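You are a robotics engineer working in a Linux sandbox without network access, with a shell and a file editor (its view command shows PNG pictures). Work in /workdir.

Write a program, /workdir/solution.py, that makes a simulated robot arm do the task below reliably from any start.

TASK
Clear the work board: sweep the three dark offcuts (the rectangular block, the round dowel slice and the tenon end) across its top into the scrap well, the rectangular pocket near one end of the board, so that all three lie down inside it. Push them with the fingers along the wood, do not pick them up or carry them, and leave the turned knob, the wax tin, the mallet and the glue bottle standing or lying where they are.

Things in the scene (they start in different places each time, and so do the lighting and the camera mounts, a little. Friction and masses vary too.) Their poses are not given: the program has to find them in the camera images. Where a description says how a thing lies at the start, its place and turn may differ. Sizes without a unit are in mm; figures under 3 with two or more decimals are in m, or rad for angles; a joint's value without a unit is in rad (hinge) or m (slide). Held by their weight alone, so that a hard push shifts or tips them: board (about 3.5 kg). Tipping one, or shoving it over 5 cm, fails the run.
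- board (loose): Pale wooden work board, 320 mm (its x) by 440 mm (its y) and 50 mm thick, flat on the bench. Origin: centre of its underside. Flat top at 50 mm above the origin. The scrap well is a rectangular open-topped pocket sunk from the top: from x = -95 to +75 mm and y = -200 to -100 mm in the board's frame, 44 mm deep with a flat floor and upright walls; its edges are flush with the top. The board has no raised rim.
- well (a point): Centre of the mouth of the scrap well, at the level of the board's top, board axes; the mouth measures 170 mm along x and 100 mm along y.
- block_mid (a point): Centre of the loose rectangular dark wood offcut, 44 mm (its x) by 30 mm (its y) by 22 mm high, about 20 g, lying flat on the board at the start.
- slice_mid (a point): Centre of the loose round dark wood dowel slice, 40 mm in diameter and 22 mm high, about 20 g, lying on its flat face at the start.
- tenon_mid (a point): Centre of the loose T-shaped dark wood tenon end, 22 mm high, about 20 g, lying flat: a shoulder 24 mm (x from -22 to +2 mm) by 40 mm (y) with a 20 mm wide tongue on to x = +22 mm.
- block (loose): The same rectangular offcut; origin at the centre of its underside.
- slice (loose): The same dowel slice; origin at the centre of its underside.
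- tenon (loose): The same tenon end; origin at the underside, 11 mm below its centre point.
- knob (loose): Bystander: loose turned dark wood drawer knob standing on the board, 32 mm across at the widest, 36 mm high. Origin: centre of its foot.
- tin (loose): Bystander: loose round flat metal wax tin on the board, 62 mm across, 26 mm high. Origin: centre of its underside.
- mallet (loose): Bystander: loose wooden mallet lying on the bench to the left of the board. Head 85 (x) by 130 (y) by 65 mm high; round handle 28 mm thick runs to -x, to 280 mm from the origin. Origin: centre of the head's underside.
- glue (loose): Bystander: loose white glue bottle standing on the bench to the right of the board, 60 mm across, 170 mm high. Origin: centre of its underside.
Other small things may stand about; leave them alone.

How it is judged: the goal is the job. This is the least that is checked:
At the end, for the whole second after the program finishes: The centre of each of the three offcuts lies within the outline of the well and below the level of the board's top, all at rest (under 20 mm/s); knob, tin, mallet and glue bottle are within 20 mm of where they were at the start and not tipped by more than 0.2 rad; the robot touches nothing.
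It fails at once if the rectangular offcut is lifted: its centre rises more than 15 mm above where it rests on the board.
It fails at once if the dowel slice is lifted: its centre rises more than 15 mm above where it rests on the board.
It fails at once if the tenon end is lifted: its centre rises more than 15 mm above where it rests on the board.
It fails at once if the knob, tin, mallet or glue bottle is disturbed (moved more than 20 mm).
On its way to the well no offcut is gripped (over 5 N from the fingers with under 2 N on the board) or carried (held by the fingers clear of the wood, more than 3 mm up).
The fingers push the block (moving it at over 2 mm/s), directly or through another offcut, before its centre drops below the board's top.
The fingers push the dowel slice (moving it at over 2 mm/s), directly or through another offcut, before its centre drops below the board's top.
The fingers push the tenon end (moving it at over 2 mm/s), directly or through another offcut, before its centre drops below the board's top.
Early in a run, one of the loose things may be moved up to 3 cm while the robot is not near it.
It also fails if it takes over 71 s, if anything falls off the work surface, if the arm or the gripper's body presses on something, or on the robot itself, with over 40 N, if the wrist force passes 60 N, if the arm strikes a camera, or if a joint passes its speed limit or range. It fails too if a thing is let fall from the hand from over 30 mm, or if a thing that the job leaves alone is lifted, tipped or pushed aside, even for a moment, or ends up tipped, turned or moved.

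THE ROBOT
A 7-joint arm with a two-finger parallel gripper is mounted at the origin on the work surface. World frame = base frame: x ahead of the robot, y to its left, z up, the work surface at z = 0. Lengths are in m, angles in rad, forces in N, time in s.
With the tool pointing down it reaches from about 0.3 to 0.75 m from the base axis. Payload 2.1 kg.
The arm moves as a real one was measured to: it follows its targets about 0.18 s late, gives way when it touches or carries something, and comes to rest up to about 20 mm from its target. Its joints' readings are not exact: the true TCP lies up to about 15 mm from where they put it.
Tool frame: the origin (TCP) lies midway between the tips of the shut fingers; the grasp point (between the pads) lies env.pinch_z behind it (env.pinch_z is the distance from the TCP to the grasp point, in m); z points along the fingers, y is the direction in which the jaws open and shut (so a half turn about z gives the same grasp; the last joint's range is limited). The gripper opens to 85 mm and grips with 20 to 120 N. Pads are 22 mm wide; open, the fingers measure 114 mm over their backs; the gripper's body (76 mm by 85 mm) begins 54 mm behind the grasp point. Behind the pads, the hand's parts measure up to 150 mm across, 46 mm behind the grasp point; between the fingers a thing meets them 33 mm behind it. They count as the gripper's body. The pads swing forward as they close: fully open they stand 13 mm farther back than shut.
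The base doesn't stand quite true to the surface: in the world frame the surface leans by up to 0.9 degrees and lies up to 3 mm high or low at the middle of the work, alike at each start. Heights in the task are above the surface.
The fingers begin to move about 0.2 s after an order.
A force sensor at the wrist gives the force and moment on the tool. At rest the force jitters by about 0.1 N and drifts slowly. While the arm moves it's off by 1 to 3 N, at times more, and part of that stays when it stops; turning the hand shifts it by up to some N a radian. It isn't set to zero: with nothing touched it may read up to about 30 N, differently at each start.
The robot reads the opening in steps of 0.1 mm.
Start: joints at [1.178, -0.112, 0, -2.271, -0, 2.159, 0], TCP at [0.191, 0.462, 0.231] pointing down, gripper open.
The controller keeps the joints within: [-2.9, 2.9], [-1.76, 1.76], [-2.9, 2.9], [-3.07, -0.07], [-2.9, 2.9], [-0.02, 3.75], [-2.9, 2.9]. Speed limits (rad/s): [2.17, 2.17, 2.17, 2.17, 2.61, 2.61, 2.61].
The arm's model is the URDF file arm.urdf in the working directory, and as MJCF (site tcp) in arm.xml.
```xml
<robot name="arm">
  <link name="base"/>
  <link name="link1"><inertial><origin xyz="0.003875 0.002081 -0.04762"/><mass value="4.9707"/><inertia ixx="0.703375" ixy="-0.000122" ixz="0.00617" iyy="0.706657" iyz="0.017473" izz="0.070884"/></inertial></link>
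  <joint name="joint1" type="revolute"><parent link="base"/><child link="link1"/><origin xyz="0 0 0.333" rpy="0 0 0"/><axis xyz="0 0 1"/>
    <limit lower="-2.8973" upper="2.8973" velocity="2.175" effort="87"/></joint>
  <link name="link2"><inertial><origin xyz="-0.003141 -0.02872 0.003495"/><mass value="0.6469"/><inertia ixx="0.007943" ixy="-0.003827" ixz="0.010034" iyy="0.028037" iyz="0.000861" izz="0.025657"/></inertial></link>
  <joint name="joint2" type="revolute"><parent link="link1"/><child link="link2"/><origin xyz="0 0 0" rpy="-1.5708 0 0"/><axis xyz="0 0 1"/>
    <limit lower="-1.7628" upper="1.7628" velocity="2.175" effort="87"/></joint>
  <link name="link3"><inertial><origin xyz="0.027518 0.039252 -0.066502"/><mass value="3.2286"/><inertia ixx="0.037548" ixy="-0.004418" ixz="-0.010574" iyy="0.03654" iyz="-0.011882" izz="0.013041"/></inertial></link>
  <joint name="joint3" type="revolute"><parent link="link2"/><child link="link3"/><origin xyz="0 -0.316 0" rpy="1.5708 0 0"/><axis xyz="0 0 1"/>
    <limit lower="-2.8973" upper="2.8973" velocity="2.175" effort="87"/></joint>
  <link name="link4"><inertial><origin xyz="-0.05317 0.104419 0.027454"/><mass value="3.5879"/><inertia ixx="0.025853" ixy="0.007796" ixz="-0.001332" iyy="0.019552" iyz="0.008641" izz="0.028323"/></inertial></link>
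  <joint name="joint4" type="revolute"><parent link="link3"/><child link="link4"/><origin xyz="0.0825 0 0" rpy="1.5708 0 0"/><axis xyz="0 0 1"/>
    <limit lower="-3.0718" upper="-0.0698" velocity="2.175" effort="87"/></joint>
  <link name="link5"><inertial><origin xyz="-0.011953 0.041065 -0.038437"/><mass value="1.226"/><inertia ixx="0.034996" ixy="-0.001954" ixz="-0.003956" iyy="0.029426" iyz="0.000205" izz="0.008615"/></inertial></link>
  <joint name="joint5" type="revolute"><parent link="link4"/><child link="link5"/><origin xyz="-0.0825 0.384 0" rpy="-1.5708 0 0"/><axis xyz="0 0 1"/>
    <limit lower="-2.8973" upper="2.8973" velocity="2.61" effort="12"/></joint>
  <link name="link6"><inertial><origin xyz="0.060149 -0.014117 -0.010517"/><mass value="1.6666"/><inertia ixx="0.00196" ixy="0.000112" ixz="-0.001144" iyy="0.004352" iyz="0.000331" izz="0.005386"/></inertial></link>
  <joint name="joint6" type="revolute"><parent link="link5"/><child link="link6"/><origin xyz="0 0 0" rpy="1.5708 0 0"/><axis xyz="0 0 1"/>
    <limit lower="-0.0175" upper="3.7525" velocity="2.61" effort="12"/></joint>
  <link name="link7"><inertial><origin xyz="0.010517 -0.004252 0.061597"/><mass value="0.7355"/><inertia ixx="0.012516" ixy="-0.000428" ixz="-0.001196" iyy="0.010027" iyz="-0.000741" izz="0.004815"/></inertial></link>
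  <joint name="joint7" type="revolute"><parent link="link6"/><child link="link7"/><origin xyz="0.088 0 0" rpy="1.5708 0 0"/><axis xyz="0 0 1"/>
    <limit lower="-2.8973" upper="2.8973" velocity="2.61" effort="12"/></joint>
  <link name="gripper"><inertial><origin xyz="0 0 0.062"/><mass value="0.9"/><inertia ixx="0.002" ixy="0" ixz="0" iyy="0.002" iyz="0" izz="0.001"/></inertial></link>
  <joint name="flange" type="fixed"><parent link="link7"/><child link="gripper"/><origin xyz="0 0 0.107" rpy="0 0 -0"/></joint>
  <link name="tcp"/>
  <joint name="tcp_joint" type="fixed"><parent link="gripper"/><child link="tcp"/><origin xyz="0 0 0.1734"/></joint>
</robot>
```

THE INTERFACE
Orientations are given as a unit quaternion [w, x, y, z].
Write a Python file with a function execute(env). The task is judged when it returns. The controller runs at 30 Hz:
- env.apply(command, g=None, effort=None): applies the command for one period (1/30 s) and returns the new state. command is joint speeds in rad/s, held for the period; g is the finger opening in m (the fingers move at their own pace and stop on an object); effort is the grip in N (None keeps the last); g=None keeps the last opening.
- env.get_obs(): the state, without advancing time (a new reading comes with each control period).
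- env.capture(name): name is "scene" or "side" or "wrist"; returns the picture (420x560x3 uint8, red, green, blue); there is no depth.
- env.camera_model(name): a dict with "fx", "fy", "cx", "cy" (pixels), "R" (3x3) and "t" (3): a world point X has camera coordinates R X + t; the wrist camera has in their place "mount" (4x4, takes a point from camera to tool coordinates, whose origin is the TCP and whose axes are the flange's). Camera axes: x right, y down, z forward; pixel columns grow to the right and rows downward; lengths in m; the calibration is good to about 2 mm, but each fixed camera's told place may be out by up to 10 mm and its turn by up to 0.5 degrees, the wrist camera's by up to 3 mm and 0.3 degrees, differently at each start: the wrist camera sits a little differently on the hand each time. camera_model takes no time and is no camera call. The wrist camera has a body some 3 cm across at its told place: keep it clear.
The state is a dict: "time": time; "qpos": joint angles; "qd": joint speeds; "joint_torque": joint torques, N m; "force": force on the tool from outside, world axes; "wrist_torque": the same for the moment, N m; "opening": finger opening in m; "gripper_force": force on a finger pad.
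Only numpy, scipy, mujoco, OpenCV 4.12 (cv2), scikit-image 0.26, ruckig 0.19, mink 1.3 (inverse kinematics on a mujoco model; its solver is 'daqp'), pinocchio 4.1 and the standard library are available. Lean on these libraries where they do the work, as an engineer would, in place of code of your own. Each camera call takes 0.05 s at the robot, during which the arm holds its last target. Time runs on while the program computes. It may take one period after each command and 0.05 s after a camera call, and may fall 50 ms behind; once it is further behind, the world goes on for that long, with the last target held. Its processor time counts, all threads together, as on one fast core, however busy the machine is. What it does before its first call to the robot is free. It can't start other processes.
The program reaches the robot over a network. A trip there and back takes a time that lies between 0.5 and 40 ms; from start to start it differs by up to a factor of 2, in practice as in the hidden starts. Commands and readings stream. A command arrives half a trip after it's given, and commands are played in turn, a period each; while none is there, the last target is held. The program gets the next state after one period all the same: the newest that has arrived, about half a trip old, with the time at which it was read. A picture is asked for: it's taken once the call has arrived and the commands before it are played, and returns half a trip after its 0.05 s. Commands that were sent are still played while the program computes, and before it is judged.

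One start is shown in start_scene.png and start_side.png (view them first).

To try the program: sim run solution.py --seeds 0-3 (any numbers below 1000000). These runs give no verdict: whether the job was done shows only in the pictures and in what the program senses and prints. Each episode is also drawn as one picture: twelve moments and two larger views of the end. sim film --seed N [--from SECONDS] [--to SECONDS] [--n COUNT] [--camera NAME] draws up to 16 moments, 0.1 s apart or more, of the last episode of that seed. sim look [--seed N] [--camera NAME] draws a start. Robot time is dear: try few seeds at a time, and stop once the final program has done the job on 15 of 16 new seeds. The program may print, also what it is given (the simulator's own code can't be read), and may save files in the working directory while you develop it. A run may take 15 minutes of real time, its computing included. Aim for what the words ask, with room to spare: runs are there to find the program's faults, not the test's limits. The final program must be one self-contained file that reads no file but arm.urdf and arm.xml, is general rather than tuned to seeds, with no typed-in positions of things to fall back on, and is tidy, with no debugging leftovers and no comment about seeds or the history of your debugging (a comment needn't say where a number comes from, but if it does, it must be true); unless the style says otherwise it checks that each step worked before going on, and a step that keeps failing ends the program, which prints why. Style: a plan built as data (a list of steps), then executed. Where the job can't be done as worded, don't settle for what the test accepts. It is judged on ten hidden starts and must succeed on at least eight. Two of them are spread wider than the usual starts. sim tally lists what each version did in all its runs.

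View /workdir/start_scene.png

View /workdir/start_side.png

```bash
cd /workdir; ls -la; cat arm.xml; sim --help; nproc
```

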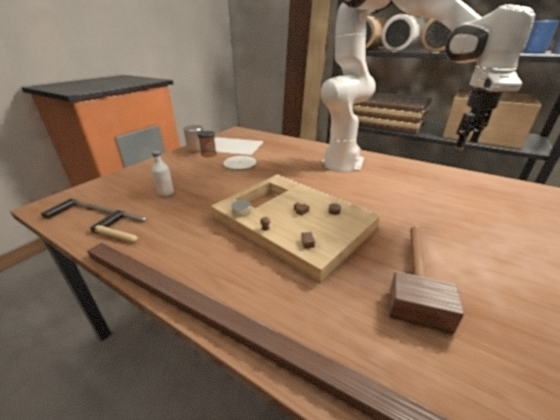

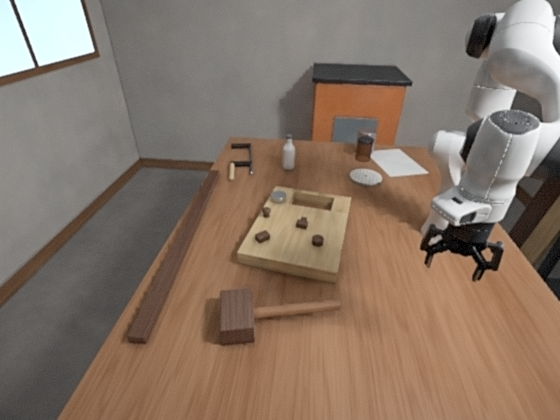

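```text
total 636
drwxr-xr-x  3 agent agent   4096 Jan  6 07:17 .
drwxr-xr-x 23 root  root    4096 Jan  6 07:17 ..
-rw-r--r--  1 agent agent   3563 Jan  1  1970 arm.urdf
-rw-r--r--  1 agent agent   2535 Jan  1  1970 arm.xml
drwxr-xr-x  2 agent agent   4096 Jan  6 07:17 pics
-rw-r--r--  1 agent agent 320624 Jan  1  1970 start_scene.png
-rw-r--r--  1 agent agent 304246 Jan  1  1970 start_side.png
<mujoco model="arm">
  <compiler angle="radian" eulerseq="XYZ"/>
  <worldbody>
    <body name="link1" pos="0 0 0.333" euler="0 0 0">
      <joint name="joint1" axis="0 0 1" range="-2.8973 2.8973" armature="0.0347"/>
      <inertial pos="0.003875 0.002081 -0.04762" mass="4.9707" fullinertia="0.703375 0.706657 0.070884 -0.000122 0.00617 0.017473"/>
      <body name="link2" pos="0 0 0" euler="-1.5708 0 0">
        <joint name="joint2" axis="0 0 1" range="-1.7628 1.7628" armature="0.0878"/>
        <inertial pos="-0.003141 -0.02872 0.003495" mass="0.6469" fullinertia="0.007943 0.028037 0.025657 -0.003827 0.010034 0.000861"/>
        <body name="link3" pos="0 -0.316 0" euler="1.5708 0 0">
          <joint name="joint3" axis="0 0 1" range="-2.8973 2.8973" armature="0.0958"/>
          <inertial pos="0.027518 0.039252 -0.066502" mass="3.2286" fullinertia="0.037548 0.03654 0.013041 -0.004418 -0.010574 -0.011882"/>
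          <body name="link4" pos="0.0825 0 0" euler="1.5708 0 0">
            <joint name="joint4" axis="0 0 1" range="-3.0718 -0.0698" armature="0.032"/>
            <inertial pos="-0.05317 0.104419 0.027454" mass="3.5879" fullinertia="0.025853 0.019552 0.028323 0.007796 -0.001332 0.008641"/>
            <body name="link5" pos="-0.0825 0.384 0" euler="-1.5708 0 0">
              <joint name="joint5" axis="0 0 1" range="-2.8973 2.8973" armature="0.0621"/>
              <inertial pos="-0.011953 0.041065 -0.038437" mass="1.226" fullinertia="0.034996 0.029426 0.008615 -0.001954 -0.003956 0.000205"/>
              <body name="link6" pos="0 0 0" euler="1.5708 0 0">
                <joint name="joint6" axis="0 0 1" range="-0.0175 3.7525" armature="0.0664"/>
                <inertial pos="0.060149 -0.014117 -0.010517" mass="1.6666" fullinertia="0.00196 0.004352 0.005386 0.000112 -0.001144 0.000331"/>
                <body name="link7" pos="0.088 0 0" euler="1.5708 0 0">
                  <joint name="joint7" axis="0 0 1" range="-2.8973 2.8973" armature="0.021"/>
                  <inertial pos="0.010517 -0.004252 0.061597" mass="0.7355" fullinertia="0.012516 0.010027 0.004815 -0.000428 -0.001196 -0.000741"/>
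                  <body name="gripper" pos="0 0 0.107" euler="0 0 -0">
                    <inertial pos="0 0 0.062" mass="0.9" diaginertia="0.002 0.002 0.001"/>
                    <site name="tcp" pos="0 0 0.1734"/>
                  </body>
                </body>
              </body>
            </body>
          </body>
        </body>
      </body>
    </body>
  </worldbody>
</mujoco>usage: sim [-h] {run,look,film,tally} ...

positional arguments:
  {run,look,film,tally}

options:
  -h, --help            show this help message and exit
4
```

```bash
cd /workdir; sim run --help; sim look --help; sim film --help; sim tally; ls pics; for s in 0 1 2 3 4 5; do sim look --seed $s --camera side; done; sim look --seed 0 --camera wrist; python -V
```

```text
usage: sim run [-h] [--seeds SEEDS] [--film] program

positional arguments:
  program

options:
  -h, --help     show this help message and exit
  --seeds SEEDS
  --film
usage: sim look [-h] [--seed SEED] [--camera CAMERA]

options:
  -h, --help       show this help message and exit
  --seed SEED
  --camera CAMERA
usage: sim film [-h] [--seed SEED] [--from START] [--to STOP] [--n N]
                [--camera CAMERA]

options:
  -h, --help       show this help message and exit
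  --seed SEED
  --from START
  --to STOP
  --n N
  --camera CAMERA
no runs yet
picture: /workdir/pics/look_1.png
picture: /workdir/pics/look_2.png
picture: /workdir/pics/look_3.png
picture: /workdir/pics/look_4.png
picture: /workdir/pics/look_5.png
picture: /workdir/pics/look_6.png
picture: /workdir/pics/look_7.png
Python 3.13.15
```

```bash
cd /workdir; python -c "
import cv2,numpy as np
ims=[cv2.imread(f'pics/look_{i}.png') for i in range(1,8)]
print([i.shape for i in ims])
c=[cv2.resize(i[120:330,180:460],None,fx=2,fy=2,interpolation=cv2.INTER_CUBIC) for i in ims[:6]]
cv2.imwrite('m.png',np.vstack([np.hstack(c[:3]),np.hstack(c[3:])]))"
```

View /workdir/m.png

View /workdir/pics/look_7.png

```text
[(420, 560, 3), (420, 560, 3), (420, 560, 3), (420, 560, 3), (420, 560, 3), (420, 560, 3), (420, 560, 3)]
```

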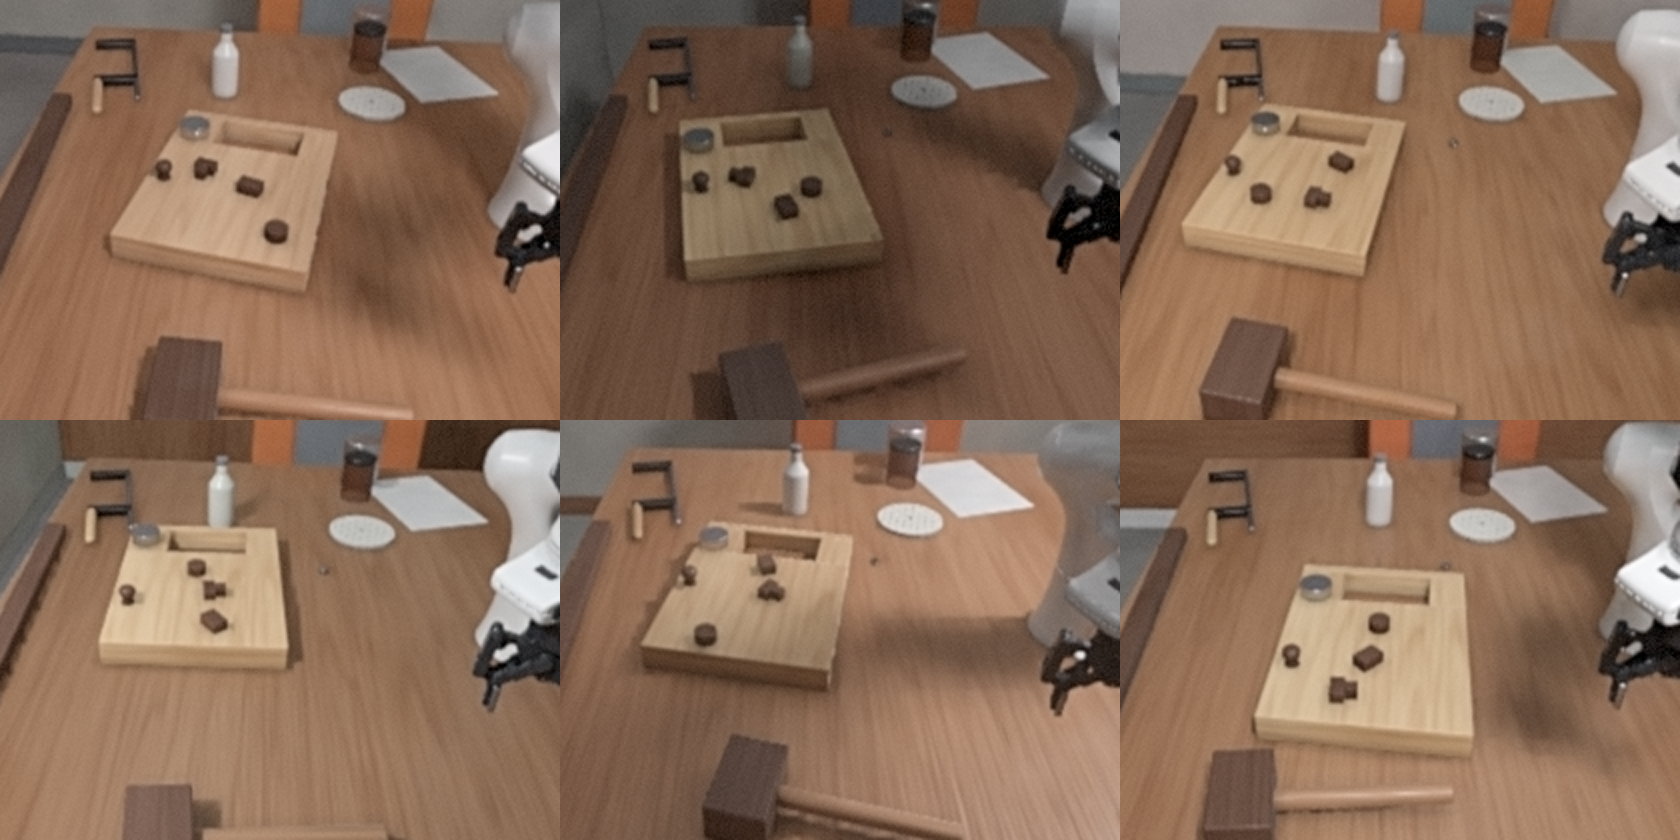

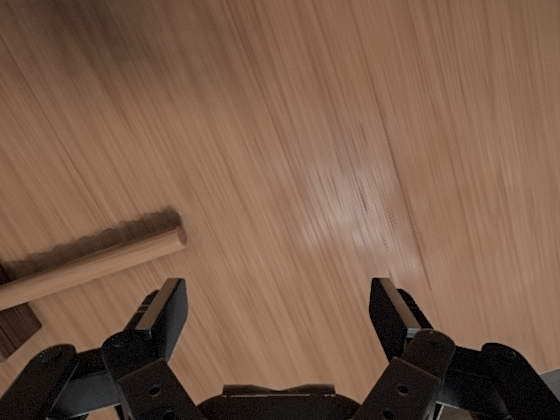

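```bash
cd /workdir; mkdir -p d; cat > p0.py <<'E'
import numpy as np
def execute(env):
    np.set_printoptions(precision=4,suppress=True)
    for n in ('scene','side','wrist'): print(n,env.camera_model(n))
    print(env.get_obs(), env.pinch_z)
    print([a for a in dir(env) if not a.startswith('_')])
E
sim run p0.py --seeds 0
```

```text
seed 0: ran (1.3 s)
  peaks (forces smoothed over 0.04 s; joint_speed as a share of its limit): {'wrist_N': 0.07, 'joint_speed': 0.0}
  printed:
    scene {'fx': 282.7826583976647, 'fy': 282.7826583976647, 'cx': 278.31488003847454, 'cy': 206.54306664349295, 'R': array([[-0.5187,  0.8548,  0.0168],
           [ 0.478 ,  0.3062, -0.8232],
           [-0.7088, -0.419 , -0.5674]]), 't': array([ 0.2601, -0.2322,  1.3227])}
    side {'fx': 322.4016414087209, 'fy': 322.4016414087209, 'cx': 282.55165994149803, 'cy': 208.7406525145902, 'R': array([[-0.9968, -0.0788,  0.0139],
           [-0.0566,  0.5719, -0.8184],
           [ 0.0565, -0.8166, -0.5745]]), 't': array([0.5853, 0.0686, 1.1702])}
    wrist {'fx': 318.2174613558379, 'fy': 318.2174613558379, 'cx': 279.09286378970165, 'cy': 211.07556576546526, 'mount': array([[-0.0017,  0.9466,  0.3224, -0.0844],
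           [-1.    , -0.0017, -0.0004, -0.0019],
           [ 0.0001, -0.3224,  0.9466, -0.1416],
           [ 0.    ,  0.    ,  0.    ,  1.    ]])}
    {'time': 0.0, 'qpos': array([ 1.178 , -0.1062,  0.    , -2.2708, -0.    ,  2.1593,  0.    ]), 'qd': array([-0.0027, -0.0013, -0.002 ,  0.0008,  0.002 ,  0.0045,  0.0004]), 'joint_torque': array([  0.0187, -27.3542,  -0.0712,  22.7588,   0.5708,   2.5448,
             0.0532]), 'force': array([ 2.345 ,  4.4527, -7.4548]), 'wrist_torque': array([ 0.1118, -0.1427, -0.052 ]), 'gripper_force': 0.0, 'opening': 0.085386} 0.0187
    ['IKError', 'apply', 'camera_model', 'capture', 'get_obs', 'pinch_z']
1 run
```

```bash
cd /workdir; cat > p1.py <<'E'
import numpy as np, mujoco, mink, ruckig, pickle, time
DT=1/30
model=mujoco.MjModel.from_xml_path('arm.xml'); data=mujoco.MjData(model)
def fk(q):
    data.qpos[:]=q; mujoco.mj_kinematics(model,data); T=np.eye(4); T[:3,:3]=data.site_xmat[0].reshape(3,3); T[:3,3]=data.site_xpos[0]; return T
def pose(p):
    c,s=np.cos(p[3]),np.sin(p[3]); T=np.eye(4); T[:3,:3]=[[c,s,0],[s,-c,0],[0,0,-1]]; T[:3,3]=p[:3]; return T
def execute(env):
    o=env.get_obs(); qc=o['qpos'].copy(); cfg=mink.Configuration(model,qc)
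    ft=mink.FrameTask('tcp','site',1,1); pt=mink.PostureTask(model,[0,0,.05,0,0,0,0]); pt.set_target(qc)
    T=fk(qc); cur=np.r_[T[:3,3],np.arctan2(T[1,0],T[0,0])]
    log=[]; shots=[]
    cams={n:env.camera_model(n) for n in ('scene','side','wrist')}
    def step(p,g=None):
        nonlocal qc
        ft.set_target(mink.SE3.from_matrix(pose(p)))
        for _ in range(2): cfg.integrate_inplace(mink.solve_ik(cfg,[ft,pt],DT,'daqp',1e-6,limits=[]),DT)
        v=(cfg.q-qc)/DT; qc=cfg.q.copy(); o=env.apply(v,g); log.append((p.copy(),qc.copy(),o))
    def move(goal,v=.4,g=None,wait=15):
        nonlocal cur
        i=ruckig.InputParameter(4); i.current_position=cur; i.target_position=goal
        i.max_velocity=[v,v,v,1.3]; i.max_acceleration=[1,1,1,4]; i.max_jerk=[6,6,6,25]; i.synchronization=ruckig.Synchronization.Phase
        tr=ruckig.Trajectory(4); ruckig.Ruckig(4).calculate(i,tr)
        for t in np.arange(DT,tr.duration+DT*(1+wait),DT): step(np.array(tr.at_time(min(t,tr.duration))[0]),g)
        cur=np.array(goal,float)
    def shot(n='wrist'):
        t0=env.get_obs()['time']; im=env.capture(n); o=env.get_obs(); shots.append((n,im,o)); print(n,t0,o['time'],np.round(fk(o['qpos'])[:3,3]-cur[:3],4))
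    shot('scene'); shot('side')
    move([.5,.15,.40,np.pi/2],g=.016); shot()
    move([.6,0,.38,0]); shot()
    move([.52,.15,.16,np.pi/2]); shot()
    move([.52,-.05,.16,np.pi/2],v=.06); shot()
    pickle.dump((cams,log,shots),open('d/p1_%d.pkl'%int(cams['scene']['fx']*1000),'wb'))
E
sim run p1.py --seeds 0-2; ls d
```

```text
seed 0: ran (12.02 s)
  peaks (forces smoothed over 0.04 s; joint_speed as a share of its limit): {'wrist_N': 3.06, 'joint_speed': 0.68}
  printed:
    scene 0.0 0.0583 [ 0.  0. -0.]
    side 0.0583 0.1167 [ 0. -0. -0.]
    wrist 1.9833 2.05 [-0.0014  0.0005 -0.0055]
    wrist 4.25 4.3167 [-0.0017  0.0002 -0.0039]
    wrist 6.5167 6.5833 [-0.0017  0.0017 -0.0017]
    wrist 10.65 10.7167 [ 0.0013  0.0031 -0.0049]
seed 1: ran (12.02 s)
  peaks (forces smoothed over 0.04 s; joint_speed as a share of its limit): {'wrist_N': 3.06, 'joint_speed': 0.68}
  printed:
    scene 0.0 0.0583 [ 0. -0.  0.]
    side 0.0583 0.125 [0. 0. 0.]
    wrist 1.9917 2.05 [-0.0014  0.0005 -0.0056]
    wrist 4.25 4.3167 [-0.0017  0.0002 -0.0039]
    wrist 6.5167 6.5833 [-0.0017  0.0017 -0.0017]
    wrist 10.65 10.7167 [ 0.0013  0.0031 -0.0049]
seed 2: ran (12.02 s)
  peaks (forces smoothed over 0.04 s; joint_speed as a share of its limit): {'wrist_N': 3.07, 'joint_speed': 0.68}
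  printed:
    scene 0.0 0.0583 [ 0. -0. -0.]
    side 0.0583 0.1167 [ 0. -0.  0.]
    wrist 1.9833 2.05 [-0.0014  0.0005 -0.0056]
    wrist 4.25 4.3167 [-0.0017  0.0002 -0.0039]
    wrist 6.5167 6.5833 [-0.0017  0.0017 -0.0017]
    wrist 10.65 10.7167 [ 0.0013  0.0031 -0.0049]
seed 0 drawn, picture: /workdir/pics/film_4_0.png
seed 1 drawn, picture: /workdir/pics/film_4_1.png
seed 2 drawn, picture: /workdir/pics/film_4_2.png
3 run
p1_282782.pkl
```

```bash
cd /workdir; cat > v1.py <<'E'
import pickle,cv2,numpy as np,glob
from p1 import *
cams,log,shots=pickle.load(open('d/p1_282782.pkl','rb'))
ims=[s[1][...,::-1] for s in shots]
cv2.imwrite('m.png',np.vstack([np.hstack(ims[:3]),np.hstack(ims[3:])]))
np.set_printoptions(precision=1,suppress=True,linewidth=200)
P=np.array([l[0] for l in log]);Q=np.array([l[1] for l in log]);M=np.array([l[2]['qpos'] for l in log])
X=np.array([fk(q)[:3,3] for q in M])
for i in range(6,len(log),5):
    print(i,P[i,:3]*1e3,(X[i]-P[i-6,:3])*1e3,(M[i]-Q[i-6])*1e3,log[i][2]['force'],round(log[i][2]['opening'],4))
print(cams['wrist'])
E
python v1.py; python -c "import matplotlib"
```

View /workdir/m.png

```text
6 [203.5 449.  235.5] [ 0.  0. -0.] [ 0.   3.9 -0.   5.6  0.  -7.   0.1] [ 2.3  4.9 -7.4] 0.083
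11 [242.  410.2 256.9] [ 0.5  4.4 -3.1] [ 2.8 18.3 -0.  12.8  0.   2.4  7.5] [ 0.4  6.2 -8.7] 0.0603
16 [303.6 348.1 291. ] [ 6.   9.6 -7.5] [-1.1 46.5 -0.1 31.2  0.   8.8  2.2] [-2.   7.4 -8.2] 0.0349
21 [369.7 281.5 327.7] [13.4  5.2 -8. ] [-11.9  48.7  -3.4  29.2   0.   14.3  -5.3] [ 1.7  3.6 -7.5] 0.0161
26 [434.  216.6 363.4] [14.2 -6.1 -4.7] [-19.5  19.6 -10.3   5.8   0.   19.7 -11.8] [ 3.1  4.4 -7.4] 0.016
31 [479.9 170.2 388.9] [  5.1 -11.   -1.8] [-14.1 -17.4 -11.4 -26.4   0.   28.   -3. ] [ 1.3  2.6 -6.5] 0.016
36 [498.6 151.4 399.2] [ -4.3 -10.5  -0.3] [ -5.2 -46.6 -11.5 -55.6   0.   35.8  12. ] [-0.2  3.8 -7.7] 0.016
41 [500. 150. 400.] [-5.1 -6.2 -2.8] [  2.8 -40.7 -11.5 -56.5   0.   38.3  21.5] [ 0.6  3.9 -6.6] 0.016
46 [500. 150. 400.] [-1.6 -1.8 -5.7] [  6.9 -20.2  -9.3 -40.1   0.   34.6  22.3] [-0.7  4.8 -7.5] 0.016
51 [500. 150. 400.] [-1.4  0.3 -6.4] [  6.9 -15.4  -5.5 -35.9   0.   32.4  22.3] [-0.7  4.8 -7.5] 0.016
56 [500. 150. 400.] [-1.4  0.5 -5.5] [  6.9 -15.4  -5.1 -33.7   0.   30.5  22.3] [-0.8  4.4 -7.2] 0.016
61 [502.1 146.8 399.6] [-1.4  0.5 -5.4] [  6.9 -15.4  -5.2 -33.5   0.   30.4  22.3] [-0.9  4.7 -7.5] 0.016
66 [510.7 133.9 397.9] [-2.1  0.8 -5.2] [  7.8 -17.2  -5.2 -34.9   0.   30.   13.4] [-1.1  5.3 -7.5] 0.016
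71 [524.1 113.9 395.2] [-3.9  0.1 -4.2] [  7.4 -22.8  -5.1 -38.6   0.   27.7   8.1] [-0.6  5.3 -6.8] 0.016
76 [537.9  93.2 392.4] [-5.7 -0.9 -3.7] [  5.8 -26.6  -5.1 -41.5   0.   24.2  -6.2] [ 2.2  5.9 -8.4] 0.016
81 [551.7  72.5 389.7] [-6.2 -2.1 -4.2] [  3.5 -25.9  -5.2 -41.8   0.   21.5 -13.2] [ 4.7  4.2 -7.5] 0.016
86 [565.4  51.8 386.9] [-6.5 -1.9 -4.5] [  3.4 -25.   -5.2 -41.7   0.   20.2 -14.2] [ 5.9  4.9 -6.5] 0.016
91 [579.2  31.1 384.2] [-6.8 -1.3 -4.3] [  4.  -25.6  -5.1 -42.6   0.   20.3 -13.9] [ 6.7  2.  -6.8] 0.016
96 [592.   12.  381.6] [-6.8 -0.9 -4. ] [  4.2 -26.9  -5.2 -44.6   0.   22.3 -14. ] [ 6.4  0.6 -6.5] 0.016
101 [598.9   1.6 380.2] [-6.6 -0.2 -4.1] [  5.1 -28.4  -5.2 -48.    0.   26.2 -25. ] [ 8.7 -1.2 -7.4] 0.016
106 [600.  -0. 380.] [-5.  -0.1 -4.9] [  5.  -25.1  -5.2 -46.8   0.   29.7 -36.1] [ 9.3 -2.1 -7.7] 0.016
111 [600.  -0. 380.] [-2.8  0.2 -5.3] [  5.4 -19.2  -5.1 -40.6   0.   30.7 -28.2] [ 9.2 -1.4 -7.9] 0.016
116 [600.  -0. 380.] [-2.   0.2 -4.4] [  5.4 -18.3  -5.1 -37.5   0.   30.7 -20.7] [ 8.9 -1.9 -7.3] 0.016
121 [600.  -0. 380.] [-1.7  0.2 -3.9] [  5.4 -18.3  -5.2 -36.6   0.   30.7 -19.2] [ 9.  -1.8 -7.2] 0.016
126 [599.    1.8 377.3] [-1.7  0.2 -3.9] [  5.4 -18.3  -5.1 -36.5   0.   30.7 -18.9] [ 8.9 -1.8 -7.4] 0.016
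131 [593.2  12.7 361.4] [-1.2  0.1 -2.9] [  4.2 -15.7  -4.1 -30.5   0.   26.5 -11.9] [ 9.4 -2.3 -7.1] 0.016
136 [583.   32.  333.1] [0.5 0.2 0.2] [ 2.6  1.6 -2.3  2.7  0.  -1.  -5.2] [ 9.  -2.2 -6.5] 0.016
141 [571.9  52.7 302.8] [ 7.2  1.4 -1.4] [  2.8  28.9  -1.   34.8   0.  -12.    7.7] [10.1 -0.1 -6.2] 0.016
146 [560.9  73.3 272.4] [10.1  3.9 -6. ] [  4.9  44.7   0.2  44.1   0.  -11.4  17.4] [ 5.   1.  -9.5] 0.016
151 [549.8  94.  242.1] [ 9.4  4.9 -7.4] [  5.5  45.9   0.9  42.    0.  -10.1  19.8] [ 6.5  2.7 -9. ] 0.016
156 [538.8 114.7 211.7] [ 7.8  4.9 -7. ] [ 5.  41.3  1.3 37.1  0.  -9.3 19.9] [ 3.8  2.7 -7. ] 0.016
161 [528.2 134.6 182.5] [ 4.9  4.5 -5.6] [ 4.6 30.8  1.5 27.1  0.  -7.9 19.9] [ 1.8  4.6 -6.5] 0.016
166 [521.5 147.1 164.2] [ 1.2  3.4 -2. ] [  3.9  14.3   1.6  15.2   0.  -10.   27.8] [ 0.8  4.  -7. ] 0.016
171 [520. 150. 160.] [-1.2  2.5 -0.9] [  3.4   6.6   1.6   8.8   0.  -12.6  40.8] [-0.1  5.5 -7.3] 0.016
176 [520. 150. 160.] [-2.   1.7 -1.8] [  2.4   6.8   1.6   6.9   0.  -12.7  36.4] [-0.9  4.8 -7.6] 0.016
181 [520. 150. 160.] [-1.7  1.7 -1.7] [  2.2   6.7   1.6   6.9   0.  -11.9  26.7] [-0.8  4.5 -7.3] 0.016
186 [520. 150. 160.] [-1.7  1.7 -1.7] [  2.3   6.7   1.6   6.9   0.  -11.7  24.6] [-0.9  4.6 -7.1] 0.016
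191 [520.  147.7 160. ] [-1.7  1.7 -1.7] [  2.2   6.7   1.6   6.9   0.  -11.6  24.2] [-1.   4.4 -7.1] 0.016
196 [520. 138. 160.] [-1.6  2.3 -1.7] [  3.4   7.4   1.5   7.9   0.  -11.9  23.6] [-0.9  5.  -6.9] 0.016
201 [520. 128. 160.] [-0.2  5.3 -2. ] [  8.2  13.9   1.5  15.8   0.  -14.   27. ] [-0.9  4.4 -6.7] 0.016
206 [520. 118. 160.] [ 1.5  4.3 -3.3] [  6.2  20.6   0.8  21.4   0.  -14.9  25. ] [-1.1  5.  -7.3] 0.016
211 [520. 108. 160.] [ 2.8  3.6 -4.8] [  4.9  26.7   0.4  25.3   0.  -14.3  23.7] [-0.8  4.6 -7. ] 0.016
216 [520.  98. 160.] [ 3.2  3.8 -5.5] [  5.4  29.6   0.2  27.2   0.  -14.2  24. ] [-0.4  4.9 -7.3] 0.016
221 [520.  88. 160.] [ 3.3  3.9 -5.3] [  5.8  29.4   0.2  27.4   0.  -14.6  24.3] [-0.8  5.  -7.4] 0.016
226 [520.  78. 160.] [ 3.2  3.8 -5. ] [  5.8  28.6   0.2  27.    0.  -14.9  24.3] [-0.8  4.9 -6.6] 0.016
231 [520.  68. 160.] [ 3.2  3.7 -5. ] [  5.8  28.3   0.2  26.6   0.  -14.9  24.2] [-0.9  5.1 -7.7] 0.016
236 [520.  58. 160.] [ 3.2  3.6 -5. ] [  5.8  28.2   0.1  26.3   0.  -14.8  24.2] [-1.3  4.9 -6.9] 0.016
241 [520.  48. 160.] [ 3.2  3.6 -5. ] [  5.9  28.1   0.1  26.1   0.  -14.7  24.3] [-1.2  4.5 -6.8] 0.016
246 [520.  38. 160.] [ 3.2  3.5 -5. ] [  5.9  28.    0.1  25.9   0.  -14.7  24.3] [-0.8  4.4 -7.4] 0.016
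251 [520.  28. 160.] [ 3.2  3.4 -5. ] [  5.9  27.8   0.1  25.7   0.  -14.7  24.3] [-0.7  4.4 -6.4] 0.016
256 [520.  18. 160.] [ 3.2  3.4 -5. ] [  6.   27.7   0.1  25.5   0.  -14.7  24.3] [-1.1  4.6 -7.5] 0.016
261 [520.   8. 160.] [ 3.2  3.3 -5. ] [  6.   27.5   0.1  25.3   0.  -14.6  24.3] [-1.4  4.  -7. ] 0.016
266 [520.  -2. 160.] [ 3.2  3.3 -5. ] [  6.   27.4   0.1  25.1   0.  -14.6  24.3] [-1.2  3.9 -7.5] 0.016
271 [520. -12. 160.] [ 3.2  3.2 -5. ] [  6.   27.2   0.1  24.9   0.  -14.6  24.3] [-0.8  4.6 -6.9] 0.016
276 [520. -22. 160.] [ 3.2  3.2 -5. ] [  6.   26.9   0.1  24.5   0.  -14.5  24.3] [-0.6  4.6 -7.4] 0.016
281 [520. -32. 160.] [ 3.   3.1 -5. ] [  6.   26.1   0.1  23.5   0.  -14.2  24.4] [-1.4  4.4 -7.5] 0.016
286 [520. -42. 160.] [ 2.6  3.1 -4.9] [  6.   24.8   0.1  21.8   0.  -13.6  24.3] [-1.1  4.3 -7.3] 0.016
291 [520.  -49.7 160. ] [ 2.1  3.1 -4.9] [  6.1  23.    0.1  19.5   0.  -12.8  24.4] [-1.   5.3 -7.4] 0.016
296 [520. -50. 160.] [ 1.5  3.8 -4.9] [  7.4  21.    0.   16.8   0.  -12.   26.3] [-1.4  4.3 -7.1] 0.016
301 [520. -50. 160.] [ 1.3  3.1 -4.9] [  6.1  20.7   0.   16.5   0.  -11.9  25.2] [-0.9  4.8 -7.1] 0.016
306 [520. -50. 160.] [ 1.3  3.1 -4.9] [  6.1  20.7   0.   16.5   0.  -11.9  25.2] [-0.7  4.7 -7. ] 0.016
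{'fx': 318.2174613558379, 'fy': 318.2174613558379, 'cx': 279.09286378970165, 'cy': 211.07556576546526, 'mount': array([[-0. ,  0.9,  0.3, -0.1],
       [-1. , -0. , -0. , -0. ],
       [ 0. , -0.3,  0.9, -0.1],
       [ 0. ,  0. ,  0. ,  1. ]])}
Traceback (most recent call last):
  File "<string>", line 1, in <module>
    import matplotlib
ModuleNotFoundError: No module named 'matplotlib'
```

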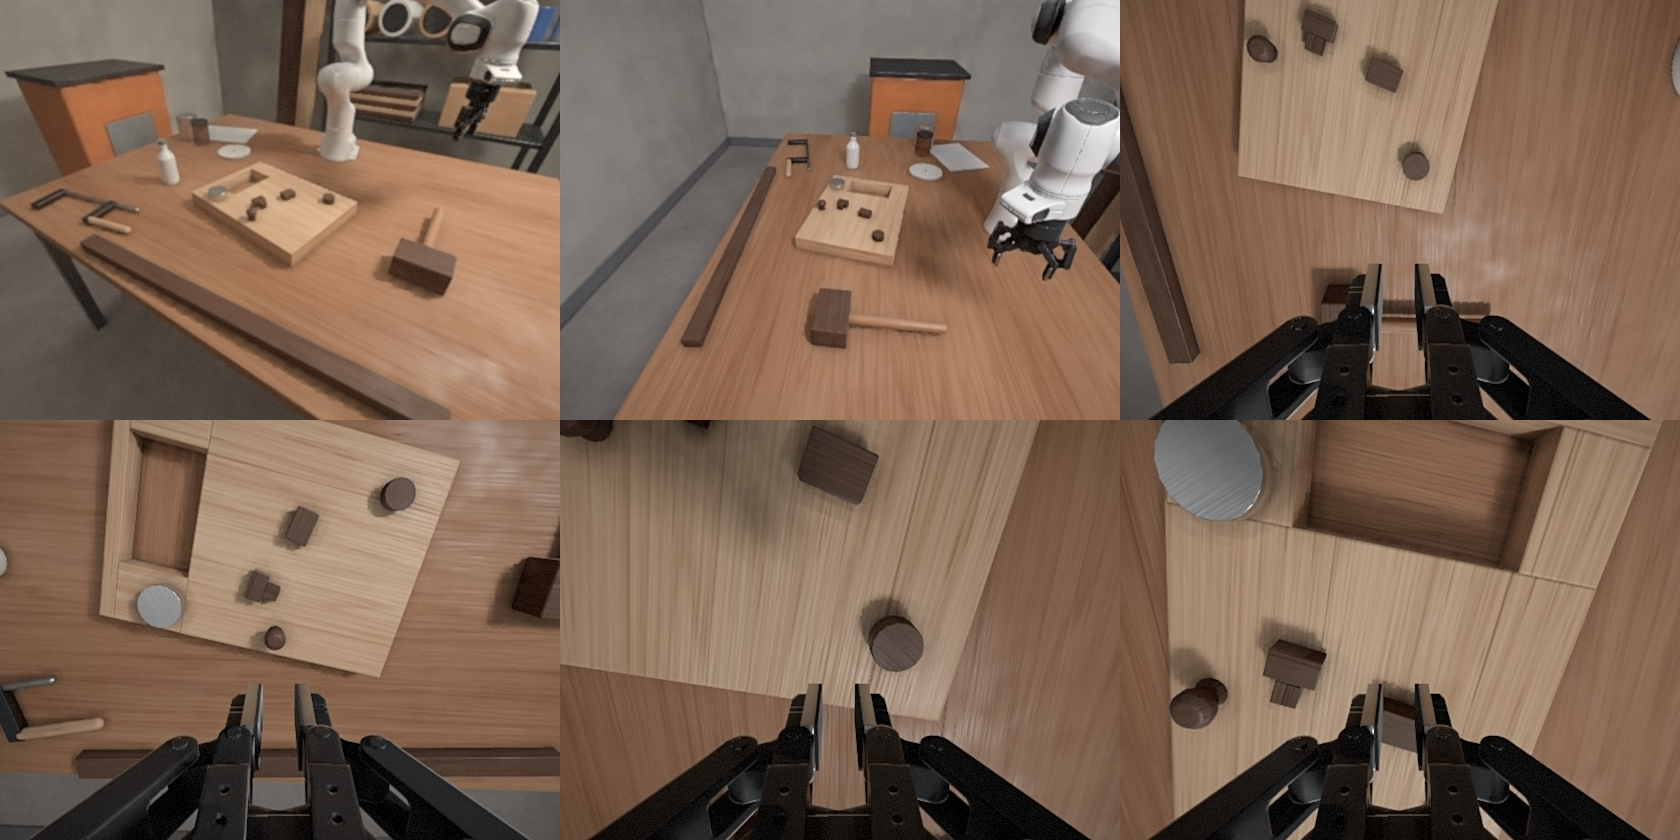

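```bash
cd /workdir; python - <<'E'
s=open('p1.py').read()
i=s.index("    move([.5,.15")
s=s[:i]+"""    move([.55,-.03,.38,0],g=.017,wait=10); shot()
    move([.5,-.03,.15,np.pi/2],wait=10); shot()
    pickle.dump((cams,log,shots),open('d/p2_%05d.pkl'%int(cams['scene']['t'][0]*1e5),'wb'))
"""
open('p2.py','w').write(s)
E
sim run p2.py --seeds 1-7 | grep -E "seed .:"; python - <<'E'
import pickle,glob,cv2,numpy as np
r=[]
for f in sorted(glob.glob('d/p2*')):
    c,l,s=pickle.load(open(f,'rb')); r.append(np.vstack([s[2][1],s[3][1]])[...,::-1])
r.append(r[0]*0)
cv2.imwrite('m.png',cv2.resize(np.vstack([np.hstack(r[:4]),np.hstack(r[4:8])]),None,fx=.85,fy=.85,interpolation=cv2.INTER_AREA))
E
```

View /workdir/m.png

```text
seed 1: ran (5.72 s)
seed 2: ran (5.72 s)
seed 3: ran (5.72 s)
seed 4: ran (5.7 s)
seed 5: ran (5.7 s)
seed 6: ran (5.71 s)
seed 7: ran (5.72 s)
```

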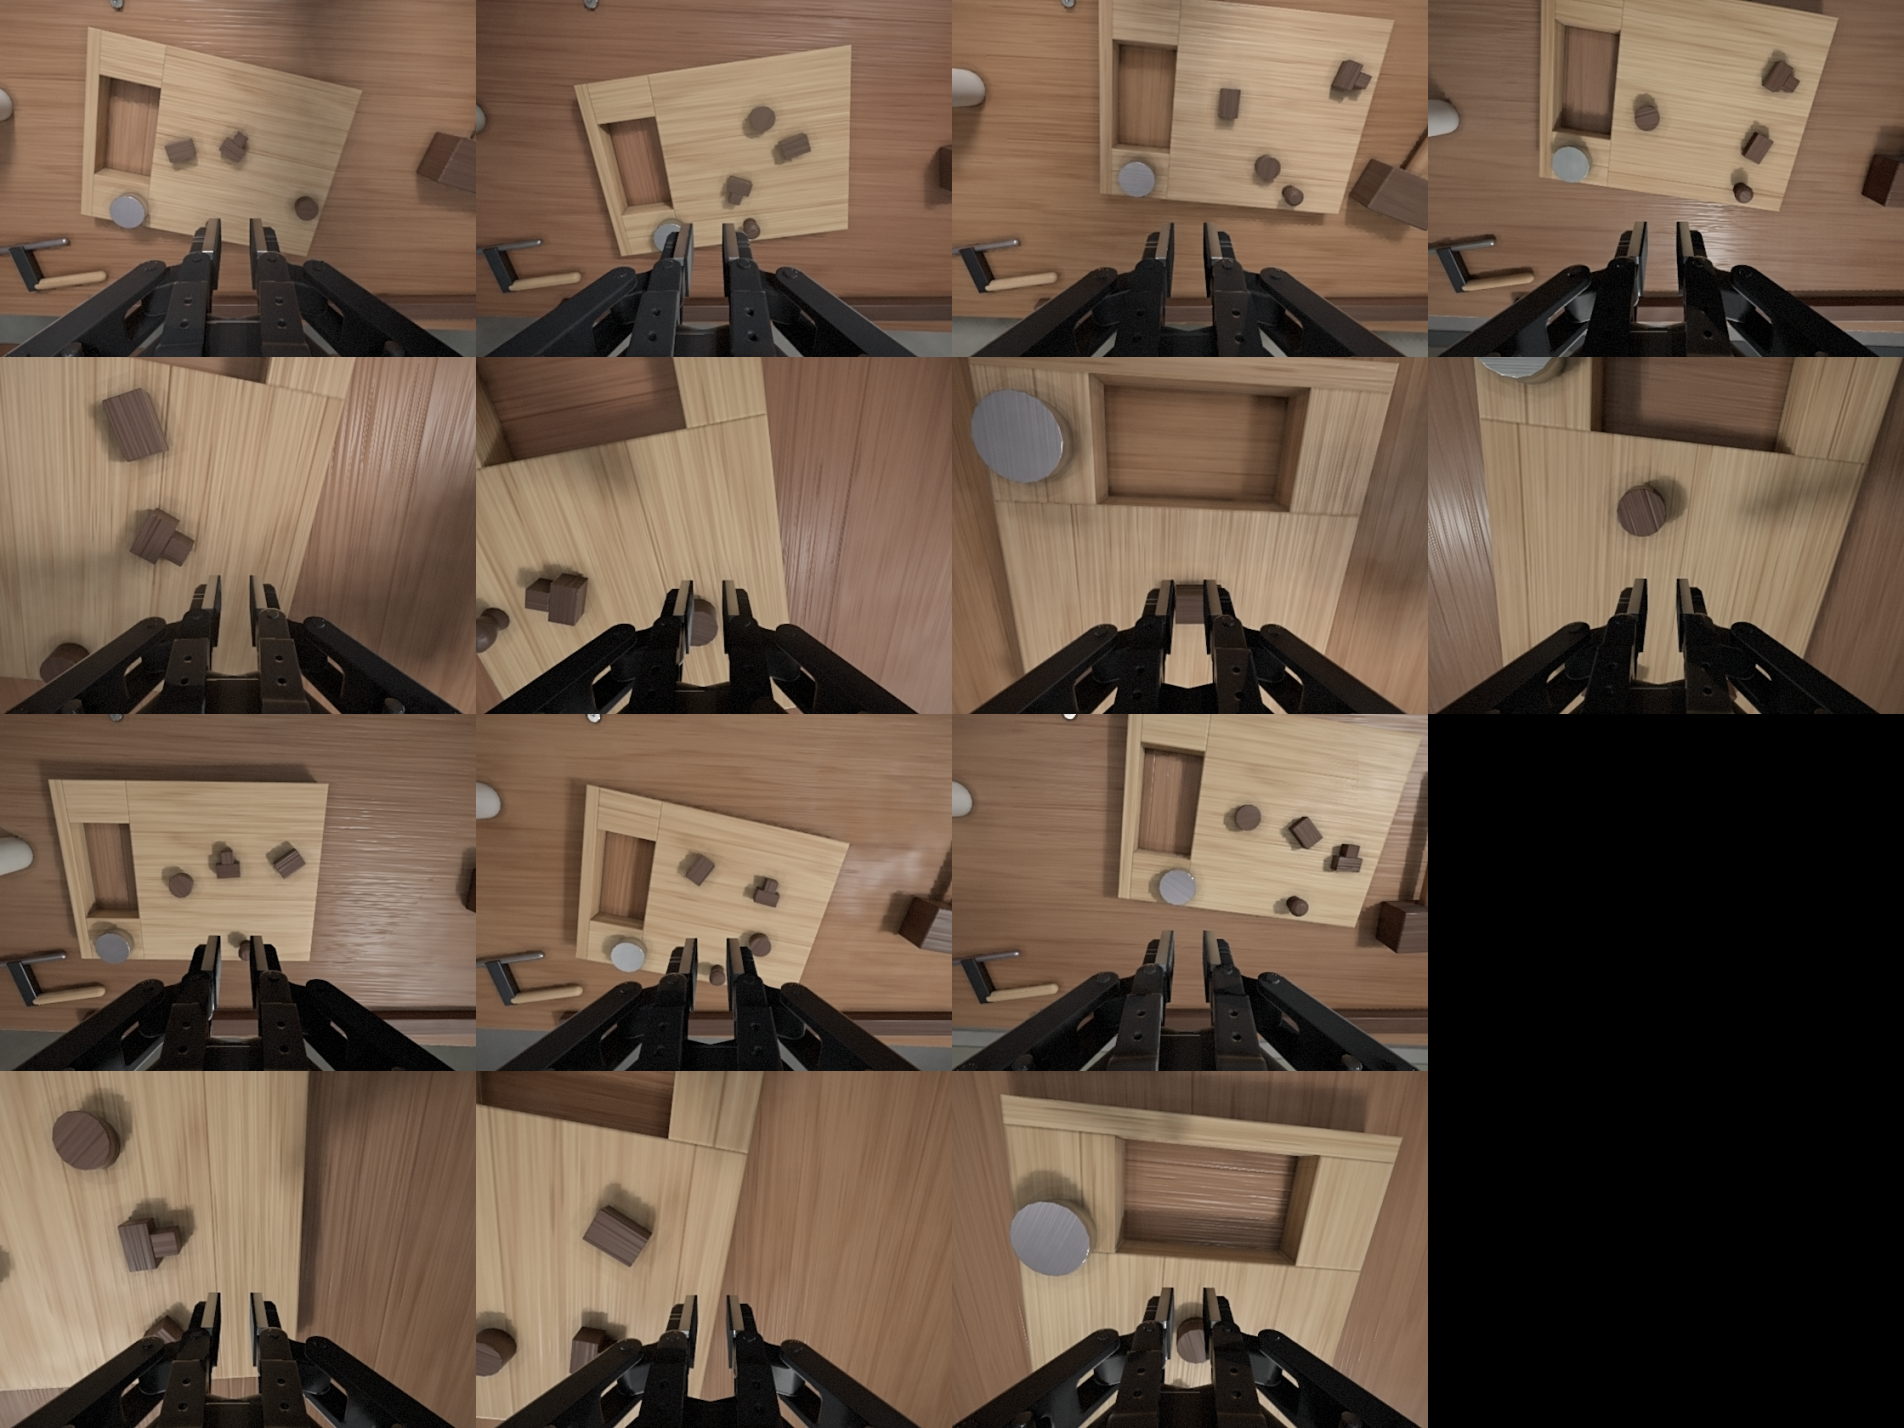

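```bash
cd /workdir; python - <<'E'
import pickle,glob,cv2,numpy as np
r=[]
def Y(im):
    L=np.log(cv2.GaussianBlur(im.astype(np.float32),(0,0),1.0)+4)
    return L[...,1]-.6*L[...,0]-.4*L[...,2]
for f in sorted(glob.glob('d/p*.pkl')):
    c,l,s=pickle.load(open(f,'rb')); k=(3,5) if 'p1' in f else (2,3)
    r.append(np.vstack([np.clip((Y(s[i][1])+.12)/.24*255,0,255).astype(np.uint8)[a:a+300] for i,a in ((k[0],0),(k[1],0),(1,80))]))
cv2.imwrite('m.png',cv2.resize(np.vstack([np.hstack(r[:4]),np.hstack(r[4:8])]),None,fx=.85,fy=.85,interpolation=cv2.INTER_AREA))
E
```

View /workdir/m.png

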